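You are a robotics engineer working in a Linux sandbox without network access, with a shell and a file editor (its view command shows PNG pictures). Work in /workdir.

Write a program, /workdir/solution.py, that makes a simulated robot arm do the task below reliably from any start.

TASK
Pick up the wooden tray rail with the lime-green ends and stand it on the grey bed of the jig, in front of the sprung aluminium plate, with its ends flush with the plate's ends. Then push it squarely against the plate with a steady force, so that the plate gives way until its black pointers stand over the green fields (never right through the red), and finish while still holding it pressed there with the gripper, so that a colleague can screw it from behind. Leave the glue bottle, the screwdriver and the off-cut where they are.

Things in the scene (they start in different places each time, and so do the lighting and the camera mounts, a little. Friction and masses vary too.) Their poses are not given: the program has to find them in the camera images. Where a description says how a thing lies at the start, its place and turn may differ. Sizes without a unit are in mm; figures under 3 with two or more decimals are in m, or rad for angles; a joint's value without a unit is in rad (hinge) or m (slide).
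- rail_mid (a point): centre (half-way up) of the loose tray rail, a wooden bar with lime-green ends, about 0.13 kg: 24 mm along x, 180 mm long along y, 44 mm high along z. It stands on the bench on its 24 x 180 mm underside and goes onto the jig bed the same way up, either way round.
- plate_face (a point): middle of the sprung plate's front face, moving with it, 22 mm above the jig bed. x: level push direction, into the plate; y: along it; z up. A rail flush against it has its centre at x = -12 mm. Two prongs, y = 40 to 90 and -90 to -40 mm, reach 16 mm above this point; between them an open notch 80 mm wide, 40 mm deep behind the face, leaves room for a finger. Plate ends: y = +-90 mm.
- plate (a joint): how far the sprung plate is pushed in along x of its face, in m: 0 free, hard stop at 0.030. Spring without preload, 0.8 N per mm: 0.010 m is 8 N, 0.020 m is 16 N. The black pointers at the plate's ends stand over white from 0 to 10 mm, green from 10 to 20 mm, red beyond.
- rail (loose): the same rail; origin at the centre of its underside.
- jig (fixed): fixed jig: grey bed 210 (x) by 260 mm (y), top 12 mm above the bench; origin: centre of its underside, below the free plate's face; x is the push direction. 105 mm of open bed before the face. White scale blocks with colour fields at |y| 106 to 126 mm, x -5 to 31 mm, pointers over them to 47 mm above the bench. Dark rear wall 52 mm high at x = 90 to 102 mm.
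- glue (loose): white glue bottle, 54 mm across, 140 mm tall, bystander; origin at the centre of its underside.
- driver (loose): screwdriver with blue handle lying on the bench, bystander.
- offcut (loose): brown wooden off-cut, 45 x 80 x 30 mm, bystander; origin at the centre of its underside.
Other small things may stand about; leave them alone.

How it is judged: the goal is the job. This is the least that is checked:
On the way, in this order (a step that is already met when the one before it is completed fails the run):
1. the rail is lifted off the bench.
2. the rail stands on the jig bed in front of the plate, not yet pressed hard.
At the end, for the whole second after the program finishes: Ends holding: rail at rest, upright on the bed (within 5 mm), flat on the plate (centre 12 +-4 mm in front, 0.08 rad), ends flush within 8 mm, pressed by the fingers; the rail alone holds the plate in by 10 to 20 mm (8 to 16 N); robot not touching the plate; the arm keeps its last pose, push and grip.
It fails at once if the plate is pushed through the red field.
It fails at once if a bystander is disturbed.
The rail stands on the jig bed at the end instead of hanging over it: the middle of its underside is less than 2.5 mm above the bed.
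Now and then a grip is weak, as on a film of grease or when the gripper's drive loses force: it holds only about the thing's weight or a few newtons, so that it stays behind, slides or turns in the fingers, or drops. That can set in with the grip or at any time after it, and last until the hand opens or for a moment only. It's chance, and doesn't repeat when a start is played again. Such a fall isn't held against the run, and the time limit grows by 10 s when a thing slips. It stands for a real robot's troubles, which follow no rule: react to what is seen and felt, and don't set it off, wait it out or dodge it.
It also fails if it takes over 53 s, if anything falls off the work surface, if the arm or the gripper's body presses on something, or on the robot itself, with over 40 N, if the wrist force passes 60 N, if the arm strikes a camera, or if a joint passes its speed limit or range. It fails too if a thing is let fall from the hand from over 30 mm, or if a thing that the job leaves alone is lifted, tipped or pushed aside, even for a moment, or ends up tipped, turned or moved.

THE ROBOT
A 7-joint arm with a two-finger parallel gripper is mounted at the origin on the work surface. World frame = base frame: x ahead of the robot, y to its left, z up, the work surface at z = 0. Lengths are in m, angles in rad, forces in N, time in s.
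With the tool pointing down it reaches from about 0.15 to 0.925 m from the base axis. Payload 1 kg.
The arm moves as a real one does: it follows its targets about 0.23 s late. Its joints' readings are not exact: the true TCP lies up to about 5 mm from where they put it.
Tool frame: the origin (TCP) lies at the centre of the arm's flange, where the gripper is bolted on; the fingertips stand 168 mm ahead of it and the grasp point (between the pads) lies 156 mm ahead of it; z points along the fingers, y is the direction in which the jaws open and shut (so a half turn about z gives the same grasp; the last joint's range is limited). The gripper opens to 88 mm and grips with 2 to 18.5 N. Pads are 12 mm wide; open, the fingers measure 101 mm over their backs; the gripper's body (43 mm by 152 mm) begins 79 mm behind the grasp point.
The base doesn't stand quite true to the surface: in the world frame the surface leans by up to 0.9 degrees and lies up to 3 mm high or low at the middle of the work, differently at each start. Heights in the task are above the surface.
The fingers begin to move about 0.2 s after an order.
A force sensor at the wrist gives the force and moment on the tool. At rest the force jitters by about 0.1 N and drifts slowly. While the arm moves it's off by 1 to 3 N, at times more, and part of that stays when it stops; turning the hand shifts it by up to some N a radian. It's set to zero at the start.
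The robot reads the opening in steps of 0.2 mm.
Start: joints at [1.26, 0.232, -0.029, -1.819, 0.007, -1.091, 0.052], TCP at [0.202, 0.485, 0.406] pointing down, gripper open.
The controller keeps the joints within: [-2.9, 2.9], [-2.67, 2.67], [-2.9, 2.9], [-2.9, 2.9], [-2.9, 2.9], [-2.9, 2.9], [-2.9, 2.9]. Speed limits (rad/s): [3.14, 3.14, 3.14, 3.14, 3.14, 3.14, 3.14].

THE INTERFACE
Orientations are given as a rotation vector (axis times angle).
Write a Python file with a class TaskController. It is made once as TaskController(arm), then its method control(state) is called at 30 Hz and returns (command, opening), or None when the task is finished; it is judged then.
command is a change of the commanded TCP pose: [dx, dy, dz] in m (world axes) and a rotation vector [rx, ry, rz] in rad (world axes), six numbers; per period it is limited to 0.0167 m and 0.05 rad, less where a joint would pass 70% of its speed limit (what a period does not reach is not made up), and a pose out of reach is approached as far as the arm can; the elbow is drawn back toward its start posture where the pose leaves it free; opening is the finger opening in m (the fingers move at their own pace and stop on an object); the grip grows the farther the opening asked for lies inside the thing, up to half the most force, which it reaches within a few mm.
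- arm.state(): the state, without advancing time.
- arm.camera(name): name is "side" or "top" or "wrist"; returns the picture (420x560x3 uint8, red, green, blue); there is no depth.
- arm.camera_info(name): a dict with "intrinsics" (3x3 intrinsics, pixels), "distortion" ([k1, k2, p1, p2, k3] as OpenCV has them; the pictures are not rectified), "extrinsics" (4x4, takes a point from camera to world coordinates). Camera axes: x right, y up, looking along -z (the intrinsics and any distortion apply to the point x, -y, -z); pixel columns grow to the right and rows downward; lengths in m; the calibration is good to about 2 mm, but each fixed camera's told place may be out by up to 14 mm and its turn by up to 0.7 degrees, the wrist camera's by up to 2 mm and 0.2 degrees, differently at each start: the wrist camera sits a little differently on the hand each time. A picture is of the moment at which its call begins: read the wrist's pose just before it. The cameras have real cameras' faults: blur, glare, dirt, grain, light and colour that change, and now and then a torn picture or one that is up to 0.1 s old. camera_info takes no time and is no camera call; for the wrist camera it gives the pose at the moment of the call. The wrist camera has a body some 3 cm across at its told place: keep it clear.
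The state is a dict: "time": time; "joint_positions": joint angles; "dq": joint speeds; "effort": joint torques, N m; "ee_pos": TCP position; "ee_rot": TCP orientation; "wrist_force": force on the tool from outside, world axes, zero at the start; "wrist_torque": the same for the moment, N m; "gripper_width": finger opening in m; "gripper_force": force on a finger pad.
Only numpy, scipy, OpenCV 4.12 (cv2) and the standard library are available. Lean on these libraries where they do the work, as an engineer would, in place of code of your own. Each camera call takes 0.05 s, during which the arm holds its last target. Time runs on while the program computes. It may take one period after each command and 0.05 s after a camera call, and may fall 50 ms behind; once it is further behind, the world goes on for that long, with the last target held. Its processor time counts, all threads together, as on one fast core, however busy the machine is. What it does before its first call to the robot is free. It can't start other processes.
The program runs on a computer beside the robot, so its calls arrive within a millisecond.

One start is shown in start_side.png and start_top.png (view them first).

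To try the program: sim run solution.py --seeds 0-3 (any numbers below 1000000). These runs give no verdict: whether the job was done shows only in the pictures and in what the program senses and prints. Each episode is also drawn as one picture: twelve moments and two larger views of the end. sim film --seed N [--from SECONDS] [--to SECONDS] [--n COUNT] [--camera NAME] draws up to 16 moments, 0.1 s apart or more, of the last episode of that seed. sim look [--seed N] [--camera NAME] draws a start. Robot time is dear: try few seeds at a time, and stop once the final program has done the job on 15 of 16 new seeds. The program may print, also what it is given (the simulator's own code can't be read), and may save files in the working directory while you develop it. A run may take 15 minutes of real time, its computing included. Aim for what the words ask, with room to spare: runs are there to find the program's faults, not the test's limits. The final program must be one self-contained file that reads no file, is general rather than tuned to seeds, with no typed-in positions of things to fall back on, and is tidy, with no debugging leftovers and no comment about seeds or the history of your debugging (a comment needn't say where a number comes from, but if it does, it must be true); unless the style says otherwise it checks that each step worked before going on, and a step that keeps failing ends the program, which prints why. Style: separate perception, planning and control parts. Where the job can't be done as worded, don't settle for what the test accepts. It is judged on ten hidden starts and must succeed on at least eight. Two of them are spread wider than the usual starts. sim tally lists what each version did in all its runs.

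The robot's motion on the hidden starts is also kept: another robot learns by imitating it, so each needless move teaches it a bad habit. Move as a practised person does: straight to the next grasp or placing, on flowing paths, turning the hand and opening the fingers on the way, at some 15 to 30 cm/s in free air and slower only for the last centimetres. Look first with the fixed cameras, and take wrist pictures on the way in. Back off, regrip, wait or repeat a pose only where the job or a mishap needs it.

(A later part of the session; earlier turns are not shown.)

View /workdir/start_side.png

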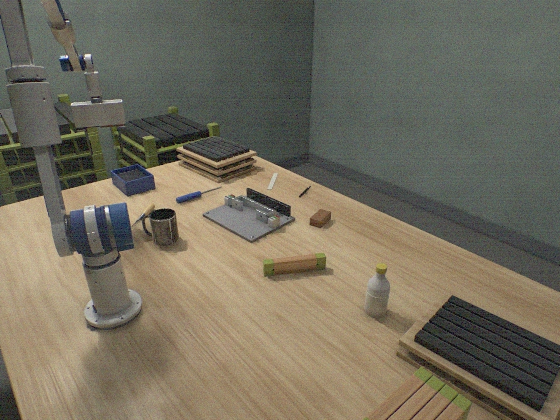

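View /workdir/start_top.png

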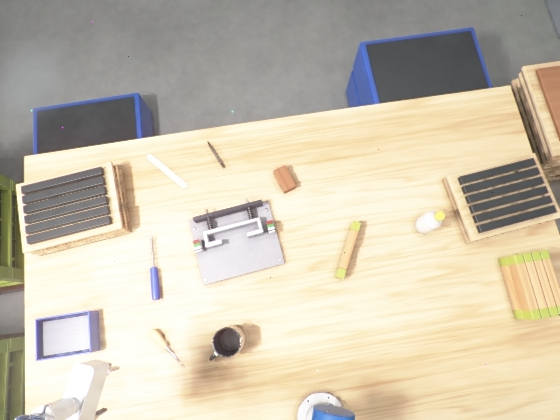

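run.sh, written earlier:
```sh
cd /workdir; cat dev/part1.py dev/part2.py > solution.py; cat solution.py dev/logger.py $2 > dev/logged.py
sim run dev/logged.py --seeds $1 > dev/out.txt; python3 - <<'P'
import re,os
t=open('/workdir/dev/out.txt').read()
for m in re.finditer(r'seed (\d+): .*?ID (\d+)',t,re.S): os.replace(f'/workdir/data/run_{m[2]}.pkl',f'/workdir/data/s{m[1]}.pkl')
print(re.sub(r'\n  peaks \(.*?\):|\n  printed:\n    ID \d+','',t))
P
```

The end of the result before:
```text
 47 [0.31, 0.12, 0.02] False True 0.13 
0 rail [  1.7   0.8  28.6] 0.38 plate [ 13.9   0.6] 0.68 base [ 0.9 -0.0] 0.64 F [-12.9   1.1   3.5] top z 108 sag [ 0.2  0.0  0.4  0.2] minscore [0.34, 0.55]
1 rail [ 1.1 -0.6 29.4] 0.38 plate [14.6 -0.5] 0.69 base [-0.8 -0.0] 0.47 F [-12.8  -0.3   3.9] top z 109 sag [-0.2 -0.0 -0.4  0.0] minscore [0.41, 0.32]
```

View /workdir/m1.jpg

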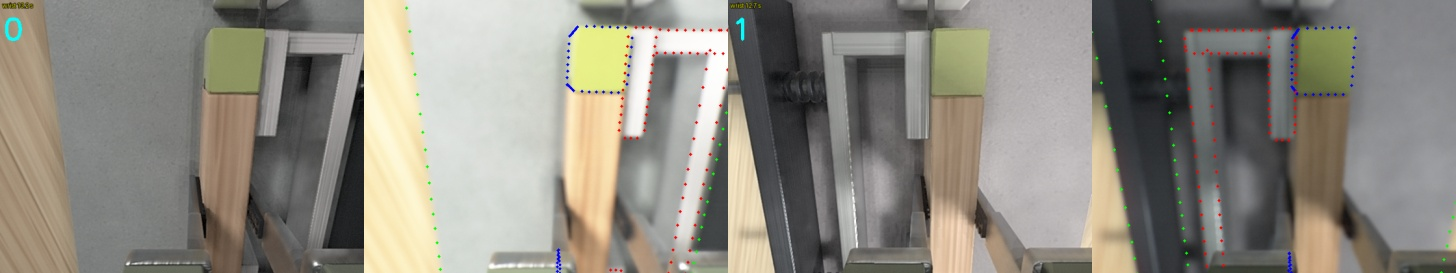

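```bash
cd /workdir; sed -i 's/box_mm((-24, 17), (-80, 80), (60, 100))/box_mm((-24, 11), (-90, 90), (60, 95))/' dev/part1.py
cat > dev/x.py <<'E'
from an import *
for s in (0,1):
    L,P=load(s);l=L[-1]
    for q in (P[-2],P[-1]):
        v,w,tool=view(q);J=l['jig']
        r=refine(v,RAIL,tool@l['held'],(.003,.005,.008,.01,.03,.03));hide_rail(v,r.pose)
        p=refine(v,PLATE,search(v,PLATE,J@make_pose((.008,0,0)),.012),(.01,.01,.02,.002,.002,.01))
        print(s,seen_end(r.pose,tool)*1e3,r.score,(np.linalg.inv(J)@p.pose)[:3,3]*1e3,p.score,np.degrees(tool[:2,2]),q['st']['wrist_torque']@tool[:3,:3]*100,q['st']['wrist_force']@tool[:3,:3])
E
python3 dev/x.py; bash dev/run.sh 11,18,47,56;  python3 dev/ends.py 11 18 47 56
```

```text
0 [  76.1    1.8  159.1] 0.46788819003700255 [-1.9  0.1  2.6] 0.6855501277204031 [-0.0 -0.0] [ 0.4 -0.1  1.2] [-0.6  0.2  1.1]
0 [  76.0    3.0  158.1] 0.3977153158898131 [ 13.2   0.5   1.9] 0.6773912010905453 [-1.2  0.4] [ 208.1   22.8    5.7] [  1.4 -13.3  -2.3]
1 [  75.7    0.3  160.2] 0.7155835195152082 [-1.0 -0.6  3.5] 0.7677962255734186 [ 0.1  0.1] [-0.2 -1.9  4.1] [-2.6  1.6  1.3]
1 [  75.2    0.7  153.9] 0.5761489333977831 [14.5 -0.4  2.0] 0.6978758786979482 [-1.1 -0.5] [-219.0    2.0    2.9] [-1.9 14.8 -2.6]
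seed 11: ran (14.09 s, 0.16 s of it while the program computed) {'wrist_N': 16.79, 'joint_speed': 0.4}
seed 18: ran (14.46 s, 0.11 s of it while the program computed) {'wrist_N': 15.91, 'joint_speed': 0.41}
seed 47: ran (7.46 s, 0.34 s of it while the program computed) {'wrist_N': 0.38, 'joint_speed': 0.13}
    0.0 s: the fixed cameras do not show the rail
    1.6 s: the fixed cameras do not show the rail
    3.1 s: the fixed cameras do not show the rail
    4.5 s: the fixed cameras do not show the rail
    5.9 s: the fixed cameras do not show the rail
    Giving up after 5 attempts.
seed 56: ran (12.69 s, 0.14 s of it while the program computed) {'wrist_N': 17.39, 'joint_speed': 0.18}
seed 11 drawn, picture: /workdir/pics/film_9_11.png
seed 18 drawn, picture: /workdir/pics/film_9_18.png
seed 47 drawn, picture: /workdir/pics/film_9_47.png
seed 56 drawn, picture: /workdir/pics/film_9_56.png
4 run

11 rail [  1.4   0.3  31.1] 0.47 plate [ 13.9   0.7] 0.66 base [ 0.3 -0.0] 0.63 F [-13.6   1.6   3.7] top z 188 sag [ 0.3  0.4  1.1  0.2] minscore [0.38, 0.53]
18 rail [ 0.6 -0.2 33.9] 0.46 plate [13.3 -0.2] 0.64 base [ 0.4 -0.0] 0.69 F [-13.5  -2.4   4.0] top z 109 sag [-0.4 -0.0 -0.1  0.1] minscore [0.35, 0.42]
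56 rail [ 2.3 -0.9 32.6] 0.27 plate [ 14.1   0.7] 0.70 base [-0.1 -0.0] 0.43 F [-12.2   1.7   3.0] top z 109 sag [ 0.1  0.4 -0.1  0.1] minscore [0.44, 0.55]
```

```bash
cd /workdir; cat > dev/x.py <<'E'
from an import *
L,P=load(47);o=[]
for q in P[:2]:
    v,w,tool=view(q)
    for g in guess_rails(v):
        f=refine(v,RAIL,g,ON_BENCH);print(q['cam'],f.pose[:3,3]*1e3,'%.2f %.2f %.2f'%(yaw_of(g),yaw_of(f.pose),f.score),stands_alone(v,f.pose))
    o+=[w,cv2.cvtColor(np.clip(128+v.channels[...,2]*500,0,255).astype('u1'),cv2.COLOR_GRAY2BGR)]
tile(o,2,'m0.jpg',1.2)
E
python3 dev/x.py; python3 dev/an.py log 0 8 99 4 | cut -c1-150; python3 dev/an.py log 18 9.5 99 4 | cut -c1-150
```

View /workdir/m0.jpg

```text
top [ 284.0 -718.4   22.3] -1.75 -1.75 0.08 False
top [ 267.4 -675.5   21.7] -1.37 -1.40 0.11 False
top [ 284.6 -641.4   23.4] 1.30 1.29 0.22 True
top [ 283.2 -623.7   25.5] -1.60 -1.65 0.34 False
top [ 677.6  235.1   21.7] -1.25 -1.23 0.31 True
top [ 351.2  843.7   22.4] -1.80 -1.78 0.08 False
top [ 359.4  814.2   22.2] -2.12 -2.06 0.12 True
top [ 623.8 -189.7   22.1] -0.57 -0.60 0.10 False
top [ 109.2  802.6   21.7] 2.27 2.26 0.01 True
top [ 642.4 -107.0   21.7] -3.08 -3.04 0.11 False
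side [ 191.4  297.3   24.2] -1.03 -1.03 -0.09 True
side [ 226.1  406.4   20.3] -2.93 -2.92 -0.13 False
side [ 201.9  268.6   22.4] -1.36 -1.47 0.19 True
side [  70.5  266.2   23.1] -2.41 -2.50 0.03 True
side [ 176.8  411.8   20.3] 2.72 2.69 0.14 False
side [ 212.8  306.5   20.2] 1.18 1.17 0.20 True
side [ 124.3  276.6   21.4] -0.25 -0.25 -0.11 False
side [ 273.6  433.0   20.4] -2.29 -2.26 -0.13 True
side [ 208.5  369.2   22.1] -1.26 -1.19 -0.11 True
side [ 186.2  828.4   23.6] 1.01 0.94 0.13 True
 8.06 press [ 550.9 -147.2   35.7] [ 73.3] [-3.8  1.1 -0.1  0.1] F [-3.5  2.1 11.8] w 24.0 g 9.2 cpu 1
 8.19 press [ 551.8 -147.6   35.7] [ 73.3] [-7.3  2.1 -0.6  0.0] F [-1.3  0.9  3.2] w 24.0 g 9.2 cpu 1
 8.32 press [ 554.7 -148.6   35.8] [ 73.3] [-8.8  2.5 -0.5 -0.1] F [-1.1 -0.4  1.7] w 24.0 g 9.2 cpu 1
 8.46 press [ 559.2 -149.9   35.7] [ 73.3] [-8.7  2.6 -0.4 -0.1] F [-1.1  0.3  0.7] w 24.0 g 9.2 cpu 1
 8.59 press [ 563.5 -151.1   35.8] [ 73.2] [-8.4  2.6  0.2 -0.9] F [-2.1  0.9  1.4] w 24.0 g 9.2 cpu 1
 8.72 press [ 567.1 -152.0   35.8] [ 73.2] [-8.1  2.8  0.2 -1.4] F [-3.6  2.5  5.0] w 24.0 g 9.3 cpu 0
 8.86 press [ 570.0 -152.7   35.7] [ 73.2] [-7.7  2.9 -0.0 -0.5] F [-7.6  3.8  8.2] w 24.0 g 9.3 cpu 2
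 8.99 press [ 571.8 -153.2   35.7] [ 73.3] [-7.5  2.9 -0.5  0.3] F [-9.6  4.2 11.2] w 24.0 g 9.3 cpu 1
 9.12 press [ 573.2 -153.6   35.6] [ 73.3] [-7.5  2.9 -1.1  0.4] F [-10.6   4.9  11.4] w 24.2 g 9.2 cpu 1
 9.26 press [ 574.1 -153.9   35.6] [ 73.3] [-7.6  3.0 -1.6  0.5] F [-11.2   5.0  10.5] w 24.2 g 9.2 cpu 1
 9.39 press [ 574.8 -154.1   35.6] [ 73.3] [-7.7  3.0 -2.1  0.5] F [-11.5   5.1   9.5] w 24.2 g 9.2 cpu 1
 9.53 press [ 575.4 -154.3   35.6] [ 73.3] [-8.0  3.1 -2.5  0.5] F [-11.3   5.1   8.0] w 24.2 g 9.3 cpu 1
 9.66 press [ 575.9 -154.4   35.6] [ 73.3] [-8.2  3.2 -2.8  0.5] F [-11.3   4.8   7.1] w 24.2 g 9.3 cpu 0
 9.79 press [ 576.4 -154.6   35.6] [ 73.3] [-8.4  3.2 -3.0  0.4] F [-11.6   5.0   6.2] w 24.2 g 9.3 cpu 1
 9.93 press [ 576.8 -154.7   35.6] [ 73.3] [-8.6  3.3 -3.2  0.5] F [-11.5   5.0   5.6] w 24.2 g 9.3 cpu 1
10.06 press [ 577.2 -154.8   35.6] [ 73.3] [-8.7  3.4 -3.4  0.4] F [-11.6   5.3   5.4] w 24.2 g 9.3 cpu 1
10.19 press [ 577.5 -154.9   35.6] [ 73.3] [-8.9  3.4 -3.5  0.4] F [-11.8   5.3   5.2] w 24.2 g 9.3 cpu 2
10.32 press [ 577.8 -155.0   35.6] [ 73.3] [-9.0  3.4 -3.6  0.4] F [-12.0   5.2   5.0] w 24.2 g 9.3 cpu 1
10.46 press [ 578.1 -155.1   35.6] [ 73.3] [-9.0  3.5 -3.7  0.4] F [-12.1   5.2   4.7] w 24.2 g 9.3 cpu 0
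10.59 press [ 578.3 -155.1   35.6] [ 73.3] [-8.8  3.4 -3.8  0.4] F [-12.2   5.3   4.6] w 24.2 g 9.3 cpu 1
10.72 press [ 578.4 -155.2   35.6] [ 73.3] [-8.7  3.4 -4.0  0.4] F [-12.5   5.2   5.1] w 24.2 g 9.3 cpu 1
10.86 press [ 578.4 -155.2   35.5] [ 73.3] [-8.7  3.4 -4.2  0.5] F [-12.8   5.5   6.3] w 24.3 g 9.3 cpu 1
10.99 press [ 578.4 -155.2   35.5] [ 73.3] [-8.7  3.4 -4.5  0.5] F [-13.2   5.8   7.6] w 24.3 g 9.2 cpu 0
11.12 press [ 578.4 -155.2   35.5] [ 73.3] [-8.7  3.4 -4.8  0.5] F [-13.3   5.8   8.8] w 24.3 g 9.2 cpu 1
11.26 press [ 578.4 -155.2   35.5] [ 73.3] [-8.7  3.4 -5.1  0.5] F [-13.3   5.5   6.9] w 24.3 g 9.2 cpu 1
11.39 press [ 578.5 -155.2   35.5] [ 73.3] [-8.6  3.3 -5.3  0.5] F [-12.9   5.4   5.4] w 24.3 g 9.2 cpu 1
11.53 press [ 578.5 -155.2   35.5] [ 73.3] [-8.5  3.3 -5.4  0.4] F [-12.6   5.2   4.0] w 24.3 g 9.2 cpu 0
11.66 press [ 578.7 -155.3   35.6] [ 73.3] [-8.4  3.3 -5.4  0.4] F [-12.4   5.1   3.4] w 24.3 g 9.2 cpu 1
11.79 press [ 578.7 -155.3   35.6] [ 73.3] [-8.4  3.3 -5.5  0.4] F [-12.2   5.1   2.4] w 24.3 g 9.2 cpu 1
 9.61 press [ 568.5  191.4   40.8] [ 75.1] [-8.7  2.0  0.7 -0.6] F [-0.4  0.0 -1.2] w 24.0 g 9.2 cpu 0
 9.74 press [ 573.0  190.2   40.7] [ 75.0] [-8.3  1.9  1.4 -1.2] F [-1.7  0.3  0.2] w 24.0 g 9.3 cpu 1
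 9.88 press [ 576.4  189.5   40.5] [ 75.0] [-8.3  2.1  1.2 -1.6] F [-4.8  0.2  5.0] w 24.0 g 9.3 cpu 0
10.01 press [ 579.1  188.9   40.4] [ 75.1] [-8.0  2.2  0.8  0.7] F [-8.2  0.3  9.1] w 24.0 g 9.3 cpu 1
10.14 press [ 580.8  188.5   40.2] [ 75.2] [-8.1  2.3  0.2  2.0] F [-10.8   0.3  10.4] w 24.2 g 9.2 cpu 1
10.28 press [ 582.0  188.2   40.1] [ 75.3] [-8.2  2.3 -0.5  2.9] F [-12.0   0.3  10.3] w 24.2 g 9.2 cpu 1
10.41 press [ 582.9  187.9   40.1] [ 75.3] [-8.3  2.4 -1.0  3.9] F [-12.6   0.4   9.9] w 24.2 g 9.2 cpu 1
10.54 press [ 583.7  187.8   40.1] [ 75.3] [-8.5  2.5 -1.4  4.2] F [-12.5   0.9   8.9] w 24.2 g 9.2 cpu 1
10.68 press [ 584.3  187.6   40.2] [ 75.3] [-8.6  2.5 -1.8  4.4] F [-12.7   1.0   7.9] w 24.2 g 9.2 cpu 1
10.81 press [ 584.8  187.4   40.2] [ 75.4] [-8.9  2.6 -2.1  4.6] F [-12.6   1.1   6.8] w 24.2 g 9.2 cpu 1
10.94 press [ 585.3  187.3   40.2] [ 75.4] [-9.2  2.6 -2.3  4.8] F [-12.6   1.2   6.0] w 24.2 g 9.2 cpu 0
11.07 press [ 585.7  187.2   40.2] [ 75.4] [-9.4  2.7 -2.5  5.0] F [-12.7   1.2   5.6] w 24.2 g 9.2 cpu 1
11.21 press [ 586.0  187.1   40.2] [ 75.4] [-9.6  2.8 -2.7  5.1] F [-12.8   1.3   5.4] w 24.2 g 9.2 cpu 1
11.34 press [ 586.4  187.0   40.2] [ 75.4] [-9.7  2.8 -2.8  5.3] F [-13.1   1.3   5.0] w 24.2 g 9.2 cpu 1
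11.47 press [ 586.7  187.0   40.3] [ 75.4] [-9.8  2.9 -3.0  5.4] F [-13.2   1.5   4.8] w 24.2 g 9.2 cpu 1
11.61 press [ 587.0  186.9   40.3] [ 75.4] [-9.8  2.9 -3.1  5.5] F [-13.3   1.5   4.6] w 24.2 g 9.2 cpu 1
11.74 press [ 587.2  186.8   40.3] [ 75.4] [-9.6  2.8 -3.2  5.5] F [-13.4   1.7   4.1] w 24.2 g 9.2 cpu 1
11.88 press [ 587.3  186.8   40.3] [ 75.4] [-9.5  2.8 -3.3  5.6] F [-13.8   1.6   4.8] w 24.2 g 9.2 cpu 1
12.01 press [ 587.3  186.8   40.2] [ 75.4] [-9.5  2.8 -3.5  5.7] F [-13.9   1.4   5.4] w 24.3 g 9.2 cpu 1
12.14 press [ 587.3  186.8   40.2] [ 75.4] [-9.5  2.8 -3.8  5.8] F [-14.1   1.3   5.8] w 24.3 g 9.2 cpu 1
12.28 press [ 587.3  186.8   40.1] [ 75.4] [-9.5  2.8 -4.1  5.8] F [-14.3   1.2   6.5] w 24.3 g 9.2 cpu 1
12.41 press [ 587.3  186.7   40.1] [ 75.4] [-9.5  2.7 -4.3  5.8] F [-14.4   1.3   7.1] w 24.3 g 9.2 cpu 1
12.54 press [ 587.4  186.8   40.1] [ 75.4] [-9.4  2.8 -4.6  5.8] F [-14.4   1.1   5.5] w 24.3 g 9.2 cpu 1
12.68 press [ 587.4  186.8   40.2] [ 75.4] [-9.4  2.7 -4.7  5.7] F [-14.2   1.2   4.6] w 24.3 g 9.2 cpu 1
12.81 press [ 587.4  186.7   40.2] [ 75.4] [-9.4  2.7 -4.8  5.7] F [-13.7   1.1   3.4] w 24.3 g 9.2 cpu 1
12.94 press [ 587.5  186.7   40.2] [ 75.4] [-9.3  2.7 -4.8  5.6] F [-13.8   1.1   2.9] w 24.3 g 9.2 cpu 1
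13.07 press [ 587.6  186.7   40.2] [ 75.4] [-9.2  2.7 -4.8  5.6] F [-13.5   1.1   2.5] w 24.3 g 9.2 cpu 1
```

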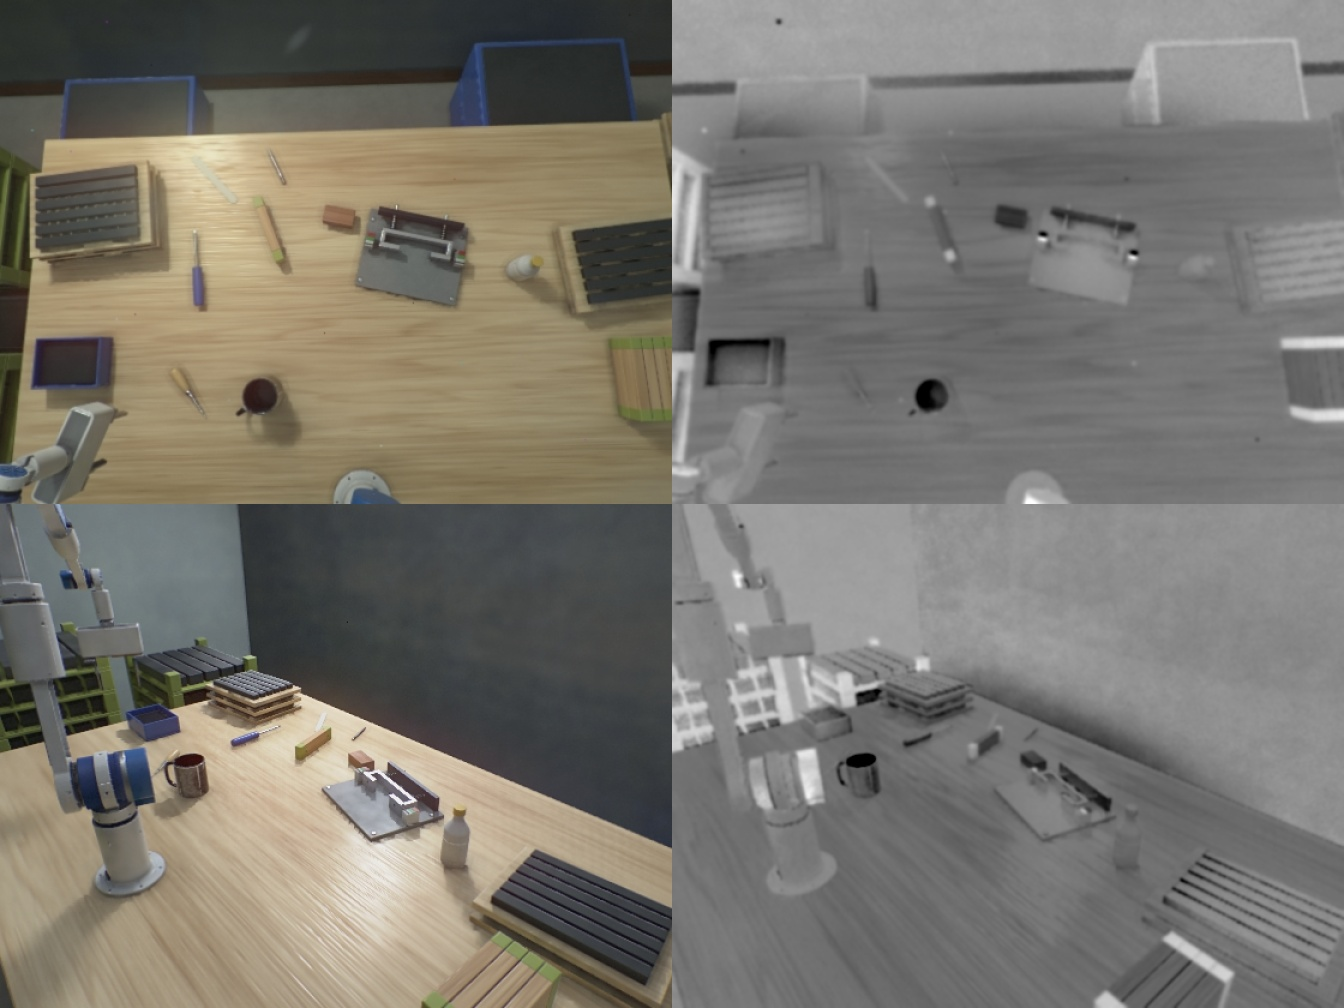

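```bash
cd /workdir; python3 - <<'E'
s=open('dev/part1.py').read()
def between(s,a,b,new): i=s.index(a);j=s.index(b,i);return s[:i]+new+s[j:]
def rep(s,a,b): assert a in s,a; return s.replace(a,b)
s=between(s,'def guess_rails','def guess_jigs','''def guess_rails(view, count=6):
    """Level poses for pairs of lime spots a rail's length apart with wood between, the likeliest first."""
    grid = bench_grid(0.005, 0.75 * RAIL_HEIGHT)
    channels, seen = view.sample(view.project(grid))
    bench = np.median(channels[seen], axis=0)
    green = np.where(seen, channels[..., 2], bench[2])
    spots = (cv2.GaussianBlur(green, None, 1.6) - cv2.GaussianBlur(green, None, 5)) * (seen & within_reach(grid))
    spots *= channels[..., 1] > bench[1] - 0.15
    cells = tuple(peaks(spots, 4, 50).T)
    ends, strength = grid[cells], spots[cells]
    options = []
    for i, j in np.argwhere(np.triu(abs(cdist(ends, ends) - CAP_SPACING) < 0.028)):
        a, b = ends[i], ends[j]
        line = view.sample(view.project(np.linspace(a, b, 9)[None]))[0][0, :, 2]
        contrast = min(line[0], line[-1]) - line[2:-2].max()
        options.append((min(strength[i], strength[j], contrast / 2),
                        level_pose(*(a + b)[:2] / 2, RAIL_HEIGHT / 2, np.arctan2(b[0] - a[0], a[1] - b[1]))))
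    return [pose for _, pose in sorted(options, key=lambda option: -option[0])[:count]]


''')
s=rep(s,'from scipy.spatial.t','from scipy.spatial.distance import cdist\nfrom scipy.spatial.t')
s=between(s,'def find_rail','def find_jig','''def find_rail(top, side):
    """Pose of the loose rail on which the two fixed cameras agree best, or None."""
    options = []
    for view, other in ((top, side), (side, top)):
        fits = [refine(view, RAIL, pose, ON_BENCH) for pose in guess_rails(view)]
        for fit in sorted((fit for fit in fits if stands_alone(view, fit.pose)), key=lambda fit: -fit.score)[:2]:
            second = refine(other, RAIL, search(other, RAIL, fit.pose, 0.06), ON_BENCH)
            support = max(second.score, 0) * stands_alone(other, second.pose)
            options.append((fit.score + support, second.pose if other is top and support > 0.2 else fit.pose))
    score, pose = max(options, key=lambda option: option[0], default=(0, None))
    return pose if score > 0.45 else None


def find_fallen_rail(view):
    """Model (standing or lying) and pose of the rail in a wrist picture that shows both its ends, or None."""
    options = []
    for guess, model, height in product(guess_rails(view, 2), (RAIL, LYING_RAIL), (0, 0.02)):
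        guess = make_pose((0, 0, height + model.boxes[0, 1, 2] - guess[2, 3])) @ guess
        pose = refine(view, model, search(view, model, guess, 0.02, (-0.08, 0, 0.08)), FALLEN).pose
        fit = refine(view, model, pose, FALLEN)
        if fit.score > LEAST_SCORE and fit.count > 65:
            options.append((fit.score, model, fit.pose))
    return max(options, key=lambda option: option[0])[1:] if options else None


''')
s=between(s,'def rail_parts','def plate_parts','''def rail_parts(width, height):
    """The rail about its centre, for a cross-section in mm."""
    x, z = (-width / 2, width / 2), (-height / 2, height / 2)
    return [(box_mm(x, (62, 90), z), LIME, "+x-x+y+z-z"),
            (box_mm(x, (-90, -62), z), LIME, "+x-x-y+z-z"),
            (box_mm(x, (-62, 62), z), None, "")]


''')
s=rep(s,'RAIL = EdgeModel(rail_parts(), spacing=0.004)','RAIL = EdgeModel(rail_parts(24, 44), spacing=0.004)\nLYING_RAIL = EdgeModel(rail_parts(44, 24), spacing=0.004)')
s=rep(s,'LIME = (0, 0, 8)','LIME = (0, 1.5, 9)')
s=rep(s,'np.clip(0.0015 * scale, 1.5, 3.0)','np.clip(0.002 * scale, 1.5, 5.0)')
s=rep(s,'ON_BENCH = (','# How far a pose may stray from its guess, along and about the model\'s axes.\nON_BENCH = (')
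s=rep(s,'IN_HAND = (0.0005, 0.005, 0.002, 0.03, 0.003, 0.03)','FALLEN = (0.02, 0.02, 0.015, 0.15, 0.03, 0.1)\nJUST_GRASPED = (0.002, 0.003, 0.002, 0.003, 0.003, 0.01)\nIN_HAND = (0.002, 0.005, 0.004, 0.03, 0.003, 0.02)')
s=rep(s,'self.frame = self.pose = level_pose(*guess[:3, 3], yaw_of(guess))','self.frame = self.pose = guess')
s=rep(s,'"""Level pose of a thing','"""Pose of a thing')
open('dev/part1.py','w').write(s)
E
for s in $(seq 24 71); do [ -f looks/side_$s.png ] || { p=$(sim look --seed $s --camera side | awk '{print $2}'); mv $p looks/side_$s.png; }; done
cat > dev/t3.py <<'E'
from t1 import *
import part1
src=open('dev/part1.py').read();exec(src[src.index('def find_rail'):src.index('    score, pose = max(options')]+'    return sorted(options,key=lambda o:-o[0])')
I=pickle.load(open('data/probe1.pkl','rb'))
for s in range(72):
    vs=[View(cv2.undistort(cv2.imread(f'looks/{c}_{s}.png'),I[c][0]['intrinsics'],I[c][0]['distortion'])[...,::-1].copy(),I[c][0]['intrinsics'],I[c][0]['extrinsics']) for c in('top','side')]
    o=find_rail(*vs);w=[x[0] for x in o if np.linalg.norm(x[1][:2,3]-o[0][1][:2,3])>.15]
    print(s,o[0][1][:2,3].round(2),'%.2f/%.2f'%(o[0][0],max(w,default=0)),end=' | ')
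E
OPENBLAS_NUM_THREADS=1 python3 dev/t3.py
```

```text
0 [0.53 0.32] 1.36/0.66 | 1 [ 0.58 -0.15] 1.33/0.31 | 2 [0.63 0.18] 1.41/0.28 | 3 [ 0.52 -0.22] 1.36/0.25 | 4 [0.55 0.15] 1.01/0.47 | 5 [ 0.5  -0.08] 1.38/0.31 | 6 [0.57 0.09] 1.48/0.40 | 7 [ 0.52 -0.07] 1.20/0.32 | 8 [0.53 0.14] 1.55/0.78 | 9 [ 0.66 -0.14] 1.25/0.40 | 10 [0.51 0.11] 1.39/0.31 | 11 [0.52 0.27] 1.30/0.24 | 12 [ 0.55 -0.07] 1.15/0.65 | 13 [ 0.45 -0.14] 1.18/0.54 | 14 [ 0.45 -0.26] 1.09/0.14 | 15 [0.62 0.1 ] 1.37/0.35 | 16 [ 0.48 -0.12] 1.45/0.31 | 17 [0.49 0.08] 1.09/0.52 | 18 [ 0.44 -0.21] 1.14/0.16 | 19 [ 0.51 -0.04] 1.13/0.17 | 20 [ 0.47 -0.07] 1.41/0.26 | 21 [0.49 0.26] 1.28/0.23 | 22 [ 0.48 -0.12] 1.04/0.29 | 23 [0.46 0.27] 1.37/0.30 | 24 [ 0.56 -0.15] 1.36/0.37 | 25 [0.54 0.18] 1.53/0.66 | 26 [0.49 0.22] 1.41/0.44 | 27 [ 0.47 -0.11] 1.28/0.54 | 28 [0.55 0.14] 0.95/0.82 | 29 [0.63 0.15] 1.17/0.87 | 30 [0.46 0.29] 1.08/0.22 | 31 [ 0.59 -0.27] 0.97/0.42 | 32 [ 0.44 -0.22] 1.17/0.29 | 33 [ 0.5  -0.26] 1.27/0.57 | 34 [0.41 0.26] 1.56/0.43 | 35 [ 0.45 -0.07] 1.41/0.00 | 36 [0.51 0.16] 1.33/0.31 | 37 [ 0.42 -0.24] 1.15/0.61 | 38 [0.61 0.14] 1.42/0.25 | 39 [ 0.62 -0.11] 0.82/0.68 | 40 [ 0.51 -0.22] 1.45/0.71 | 41 [0.68 0.12] 0.94/0.27 | 42 [0.42 0.18] 1.29/0.37 | 43 [0.43 0.07] 1.36/0.22 | 44 [0.44 0.29] 1.07/0.19 | 45 [0.53 0.14] 1.30/0.56 | 46 [0.59 0.19] 1.55/0.78 | 47 [0.69 0.21] 0.96/0.19 | 48 [0.65 0.08] 1.35/0.00 | 49 [0.58 0.22] 1.24/0.22 | 50 [0.48 0.25] 1.43/0.72 | 51 [ 0.48 -0.2 ] 1.21/0.45 | 52 [ 0.47 -0.12] 1.48/0.59 | 53 [ 0.58 -0.16] 1.36/0.18 | 54 [ 0.55 -0.07] 1.19/0.15 | 55 [ 0.59 -0.15] 1.31/0.46 | 56 [0.6  0.14] 1.18/0.22 | 57 [0.57 0.07] 1.16/0.70 | 58 [ 0.53 -0.27] 0.75/0.31 | 59 [ 0.64 -0.19] 1.00/0.18 | 60 [ 0.63 -0.09] 1.39/0.21 | 61 [ 0.51 -0.11] 1.12/0.30 | 62 [ 0.56 -0.13] 1.49/0.32 | 63 [ 0.65 -0.17] 1.25/0.47 | 64 [ 0.65 -0.31] 1.41/0.23 | 65 [ 0.48 -0.11] 1.44/0.14 | 66 [ 0.66 -0.16] 1.44/0.31 | 67 [ 0.58 -0.28] 1.27/0.14 | 68 [0.47 0.1 ] 1.55/1.18 | 69 [0.49 0.17] 1.38/0.00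 | 70 [0.64 0.09] 1.42/0.13 | 71 [0.47 0.2 ] 0.81/0.15 |
```

```bash
cd /workdir; cat > dev/t4.py <<'E'
from t1 import *
np.set_printoptions(precision=2,suppress=True,linewidth=200)
src=open('dev/part1.py').read();exec(src[src.index('def stands_alone'):src.index('    return np.sum(stripes')].replace('stands_alone','sa')+'    return stripes[:1],stripes[beside]/stripes[0]')
I=pickle.load(open('data/probe1.pkl','rb'))
for s in (8,28,29,39,68,58,71):
    vs=[View(cv2.undistort(cv2.imread(f'looks/{c}_{s}.png'),I[c][0]['intrinsics'],I[c][0]['distortion'])[...,::-1].copy(),I[c][0]['intrinsics'],I[c][0]['extrinsics']) for c in('top','side')]
    for n,(view, other) in enumerate((vs,vs[::-1])):
        fits = [refine(view, RAIL, pose, ON_BENCH) for pose in guess_rails(view)]
        for fit in sorted((fit for fit in fits if stands_alone(view, fit.pose)), key=lambda fit: -fit.score)[:2]:
            second = refine(other, RAIL, search(other, RAIL, fit.pose, 0.06), ON_BENCH)
            if fit.score+second.score>.6: print(s,n,fit.pose[:2,3],'%.2f %.2f'%(fit.score,second.score),*sa(view,fit.pose),*sa(other,second.pose))
E
python3 dev/t4.py
```

```text
8 0 [0.53 0.14] 0.75 0.80 [0.25] [ 0.   -0.04  0.08  0.22  0.03 -0.02 -0.02 -0.04] [0.22] [-0.06  0.05 -0.02 -0.01 -0.01]
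8 0 [ 0.32 -0.69] 0.25 0.53 [0.17] [ 0.01  0.3  -0.    1.07  0.53  0.04 -0.05] [0.01] [ 0.51 -2.68  0.07  0.23 -1.03 -3.16 -1.25  1.17]
8 1 [0.51 0.11] 0.80 0.74 [0.21] [-0.01  0.   -0.02  0.06 -0.06] [0.26] [-0.03 -0.03 -0.02  0.02  0.23  0.08 -0.03  0.01]
28 0 [0.55 0.14] 0.51 0.43 [0.21] [-0.36  0.05 -0.06  0.02 -0.01 -0.   -0.04  0.02] [0.16] [-0.03 -0.07 -0.1  -0.07 -0.09 -0.03 -0.02]
28 0 [ 0.17 -0.68] 0.14 0.67 [0.04] [ 0.01  0.    0.05  0.51 -0.53 -2.5  -4.02] [0.01] [-5.18 -8.07 -7.34 -0.59 -1.29 -1.54 -1.96]
28 1 [0.56 0.15] 0.44 0.51 [0.16] [-0.03 -0.07 -0.1  -0.07 -0.09 -0.02 -0.02] [0.21] [-0.37  0.05 -0.06  0.01 -0.01  0.   -0.04  0.02]
29 0 [0.63 0.15] 0.66 0.49 [0.23] [ 0.02 -0.03 -0.07 -0.04  0.   -0.    0.02] [0.11] [-0.04 -0.05  0.02  0.16 -0.07]
29 0 [ 0.19 -0.63] 0.31 0.56 [0.18] [ 0.01  0.02  0.16  0.94  0.01 -0.07  0.01] [-0.] [2851.81 2896.96 1291.71  174.2    20.25  142.22  101.99]
29 1 [0.6  0.15] 0.50 0.67 [0.11] [-0.04 -0.04  0.02  0.12] [0.22] [ 0.03 -0.04 -0.07 -0.04 -0.01  0.01 -0.01]
39 0 [ 0.61 -0.11] 0.44 0.29 [0.14] [-0.01 -0.07 -0.13 -0.03 -0.03 -0.07 -0.03] [0.15] [-0.   -0.18 -0.43 -0.04 -0.02  0.02]
39 0 [ 0.32 -0.64] 0.38 0.30 [0.19] [-0.03  0.02 -0.02  0.76  0.2   0.08  0.06] [0.01] [-0.31 -0.33 -0.24 -0.22 -1.28 -2.31 -6.59]
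39 1 [ 0.58 -0.15] 0.41 0.41 [0.17] [ 0.05 -0.06 -0.01 -0.4  -0.1   0.01] [0.11] [-0.12 -0.07 -0.05 -0.05 -0.08 -0.04 -0.01]
39 1 [ 0.3  -0.64] 0.14 0.53 [0.13] [-0.05 -0.09 -0.1  -0.1   0.06 -0.04 -0.34] [0.21] [-0.   -0.   -0.02  1.12  1.03  1.08  1.06]
68 0 [0.47 0.1 ] 0.74 0.82 [0.26] [-0.02 -0.   -0.01  0.12  0.01 -0.01 -0.01 -0.  ] [0.24] [ 0.11  0.   -0.08 -0.04 -0.08]
68 0 [ 0.19 -0.63] 0.30 0.88 [0.19] [ 0.   -0.04  0.08  0.86  0.47  0.11  0.  ] [0.01] [ -0.49  -3.27  -1.92  -1.43 -27.69 -28.77   1.73]
68 1 [0.46 0.1 ] 0.85 0.66 [0.24] [-0.01  0.03 -0.09 -0.03 -0.08] [0.22] [-0.01  0.01 -0.04  0.15  0.   -0.   -0.03  0.01]
68 1 [0.44 0.07] 0.45 0.74 [0.23] [ 0.06 -0.02 -0.02 -0.   -0.04] [0.26] [-0.02 -0.   -0.01  0.11  0.01 -0.01 -0.01 -0.  ]
58 0 [ 0.53 -0.26] 0.66 0.08 [0.18] [-0.05 -0.14 -0.22  0.01 -0.02 -0.18 -0.11] [0.01] [-1.81 -1.15  0.77 -0.11  0.61 -1.94 -0.68 -0.57]
58 1 [ 0.59 -0.25] 0.34 0.41 [0.14] [-0.02 -0.08  0.01 -0.01 -0.08  0.01 -0.13  0.01] [0.03] [-1.31 -0.28 -1.44 -0.47  0.59 -0.97 -0.45]
71 0 [0.47 0.2 ] 0.48 0.33 [0.2] [-0.1   0.02  0.04 -0.04 -0.03  0.02 -0.04 -0.  ] [0.07] [-0.17 -0.23 -0.19 -0.33 -2.25 -3.64 -0.02 -0.03]
71 1 [0.45 0.18] 0.28 0.49 [0.03] [-0.01 -0.04 -7.95 -5.68 -0.77 -0.44 -0.44 -0.37] [0.2] [-0.   -0.04  0.02 -0.03 -0.04  0.04  0.02 -0.1 ]
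```

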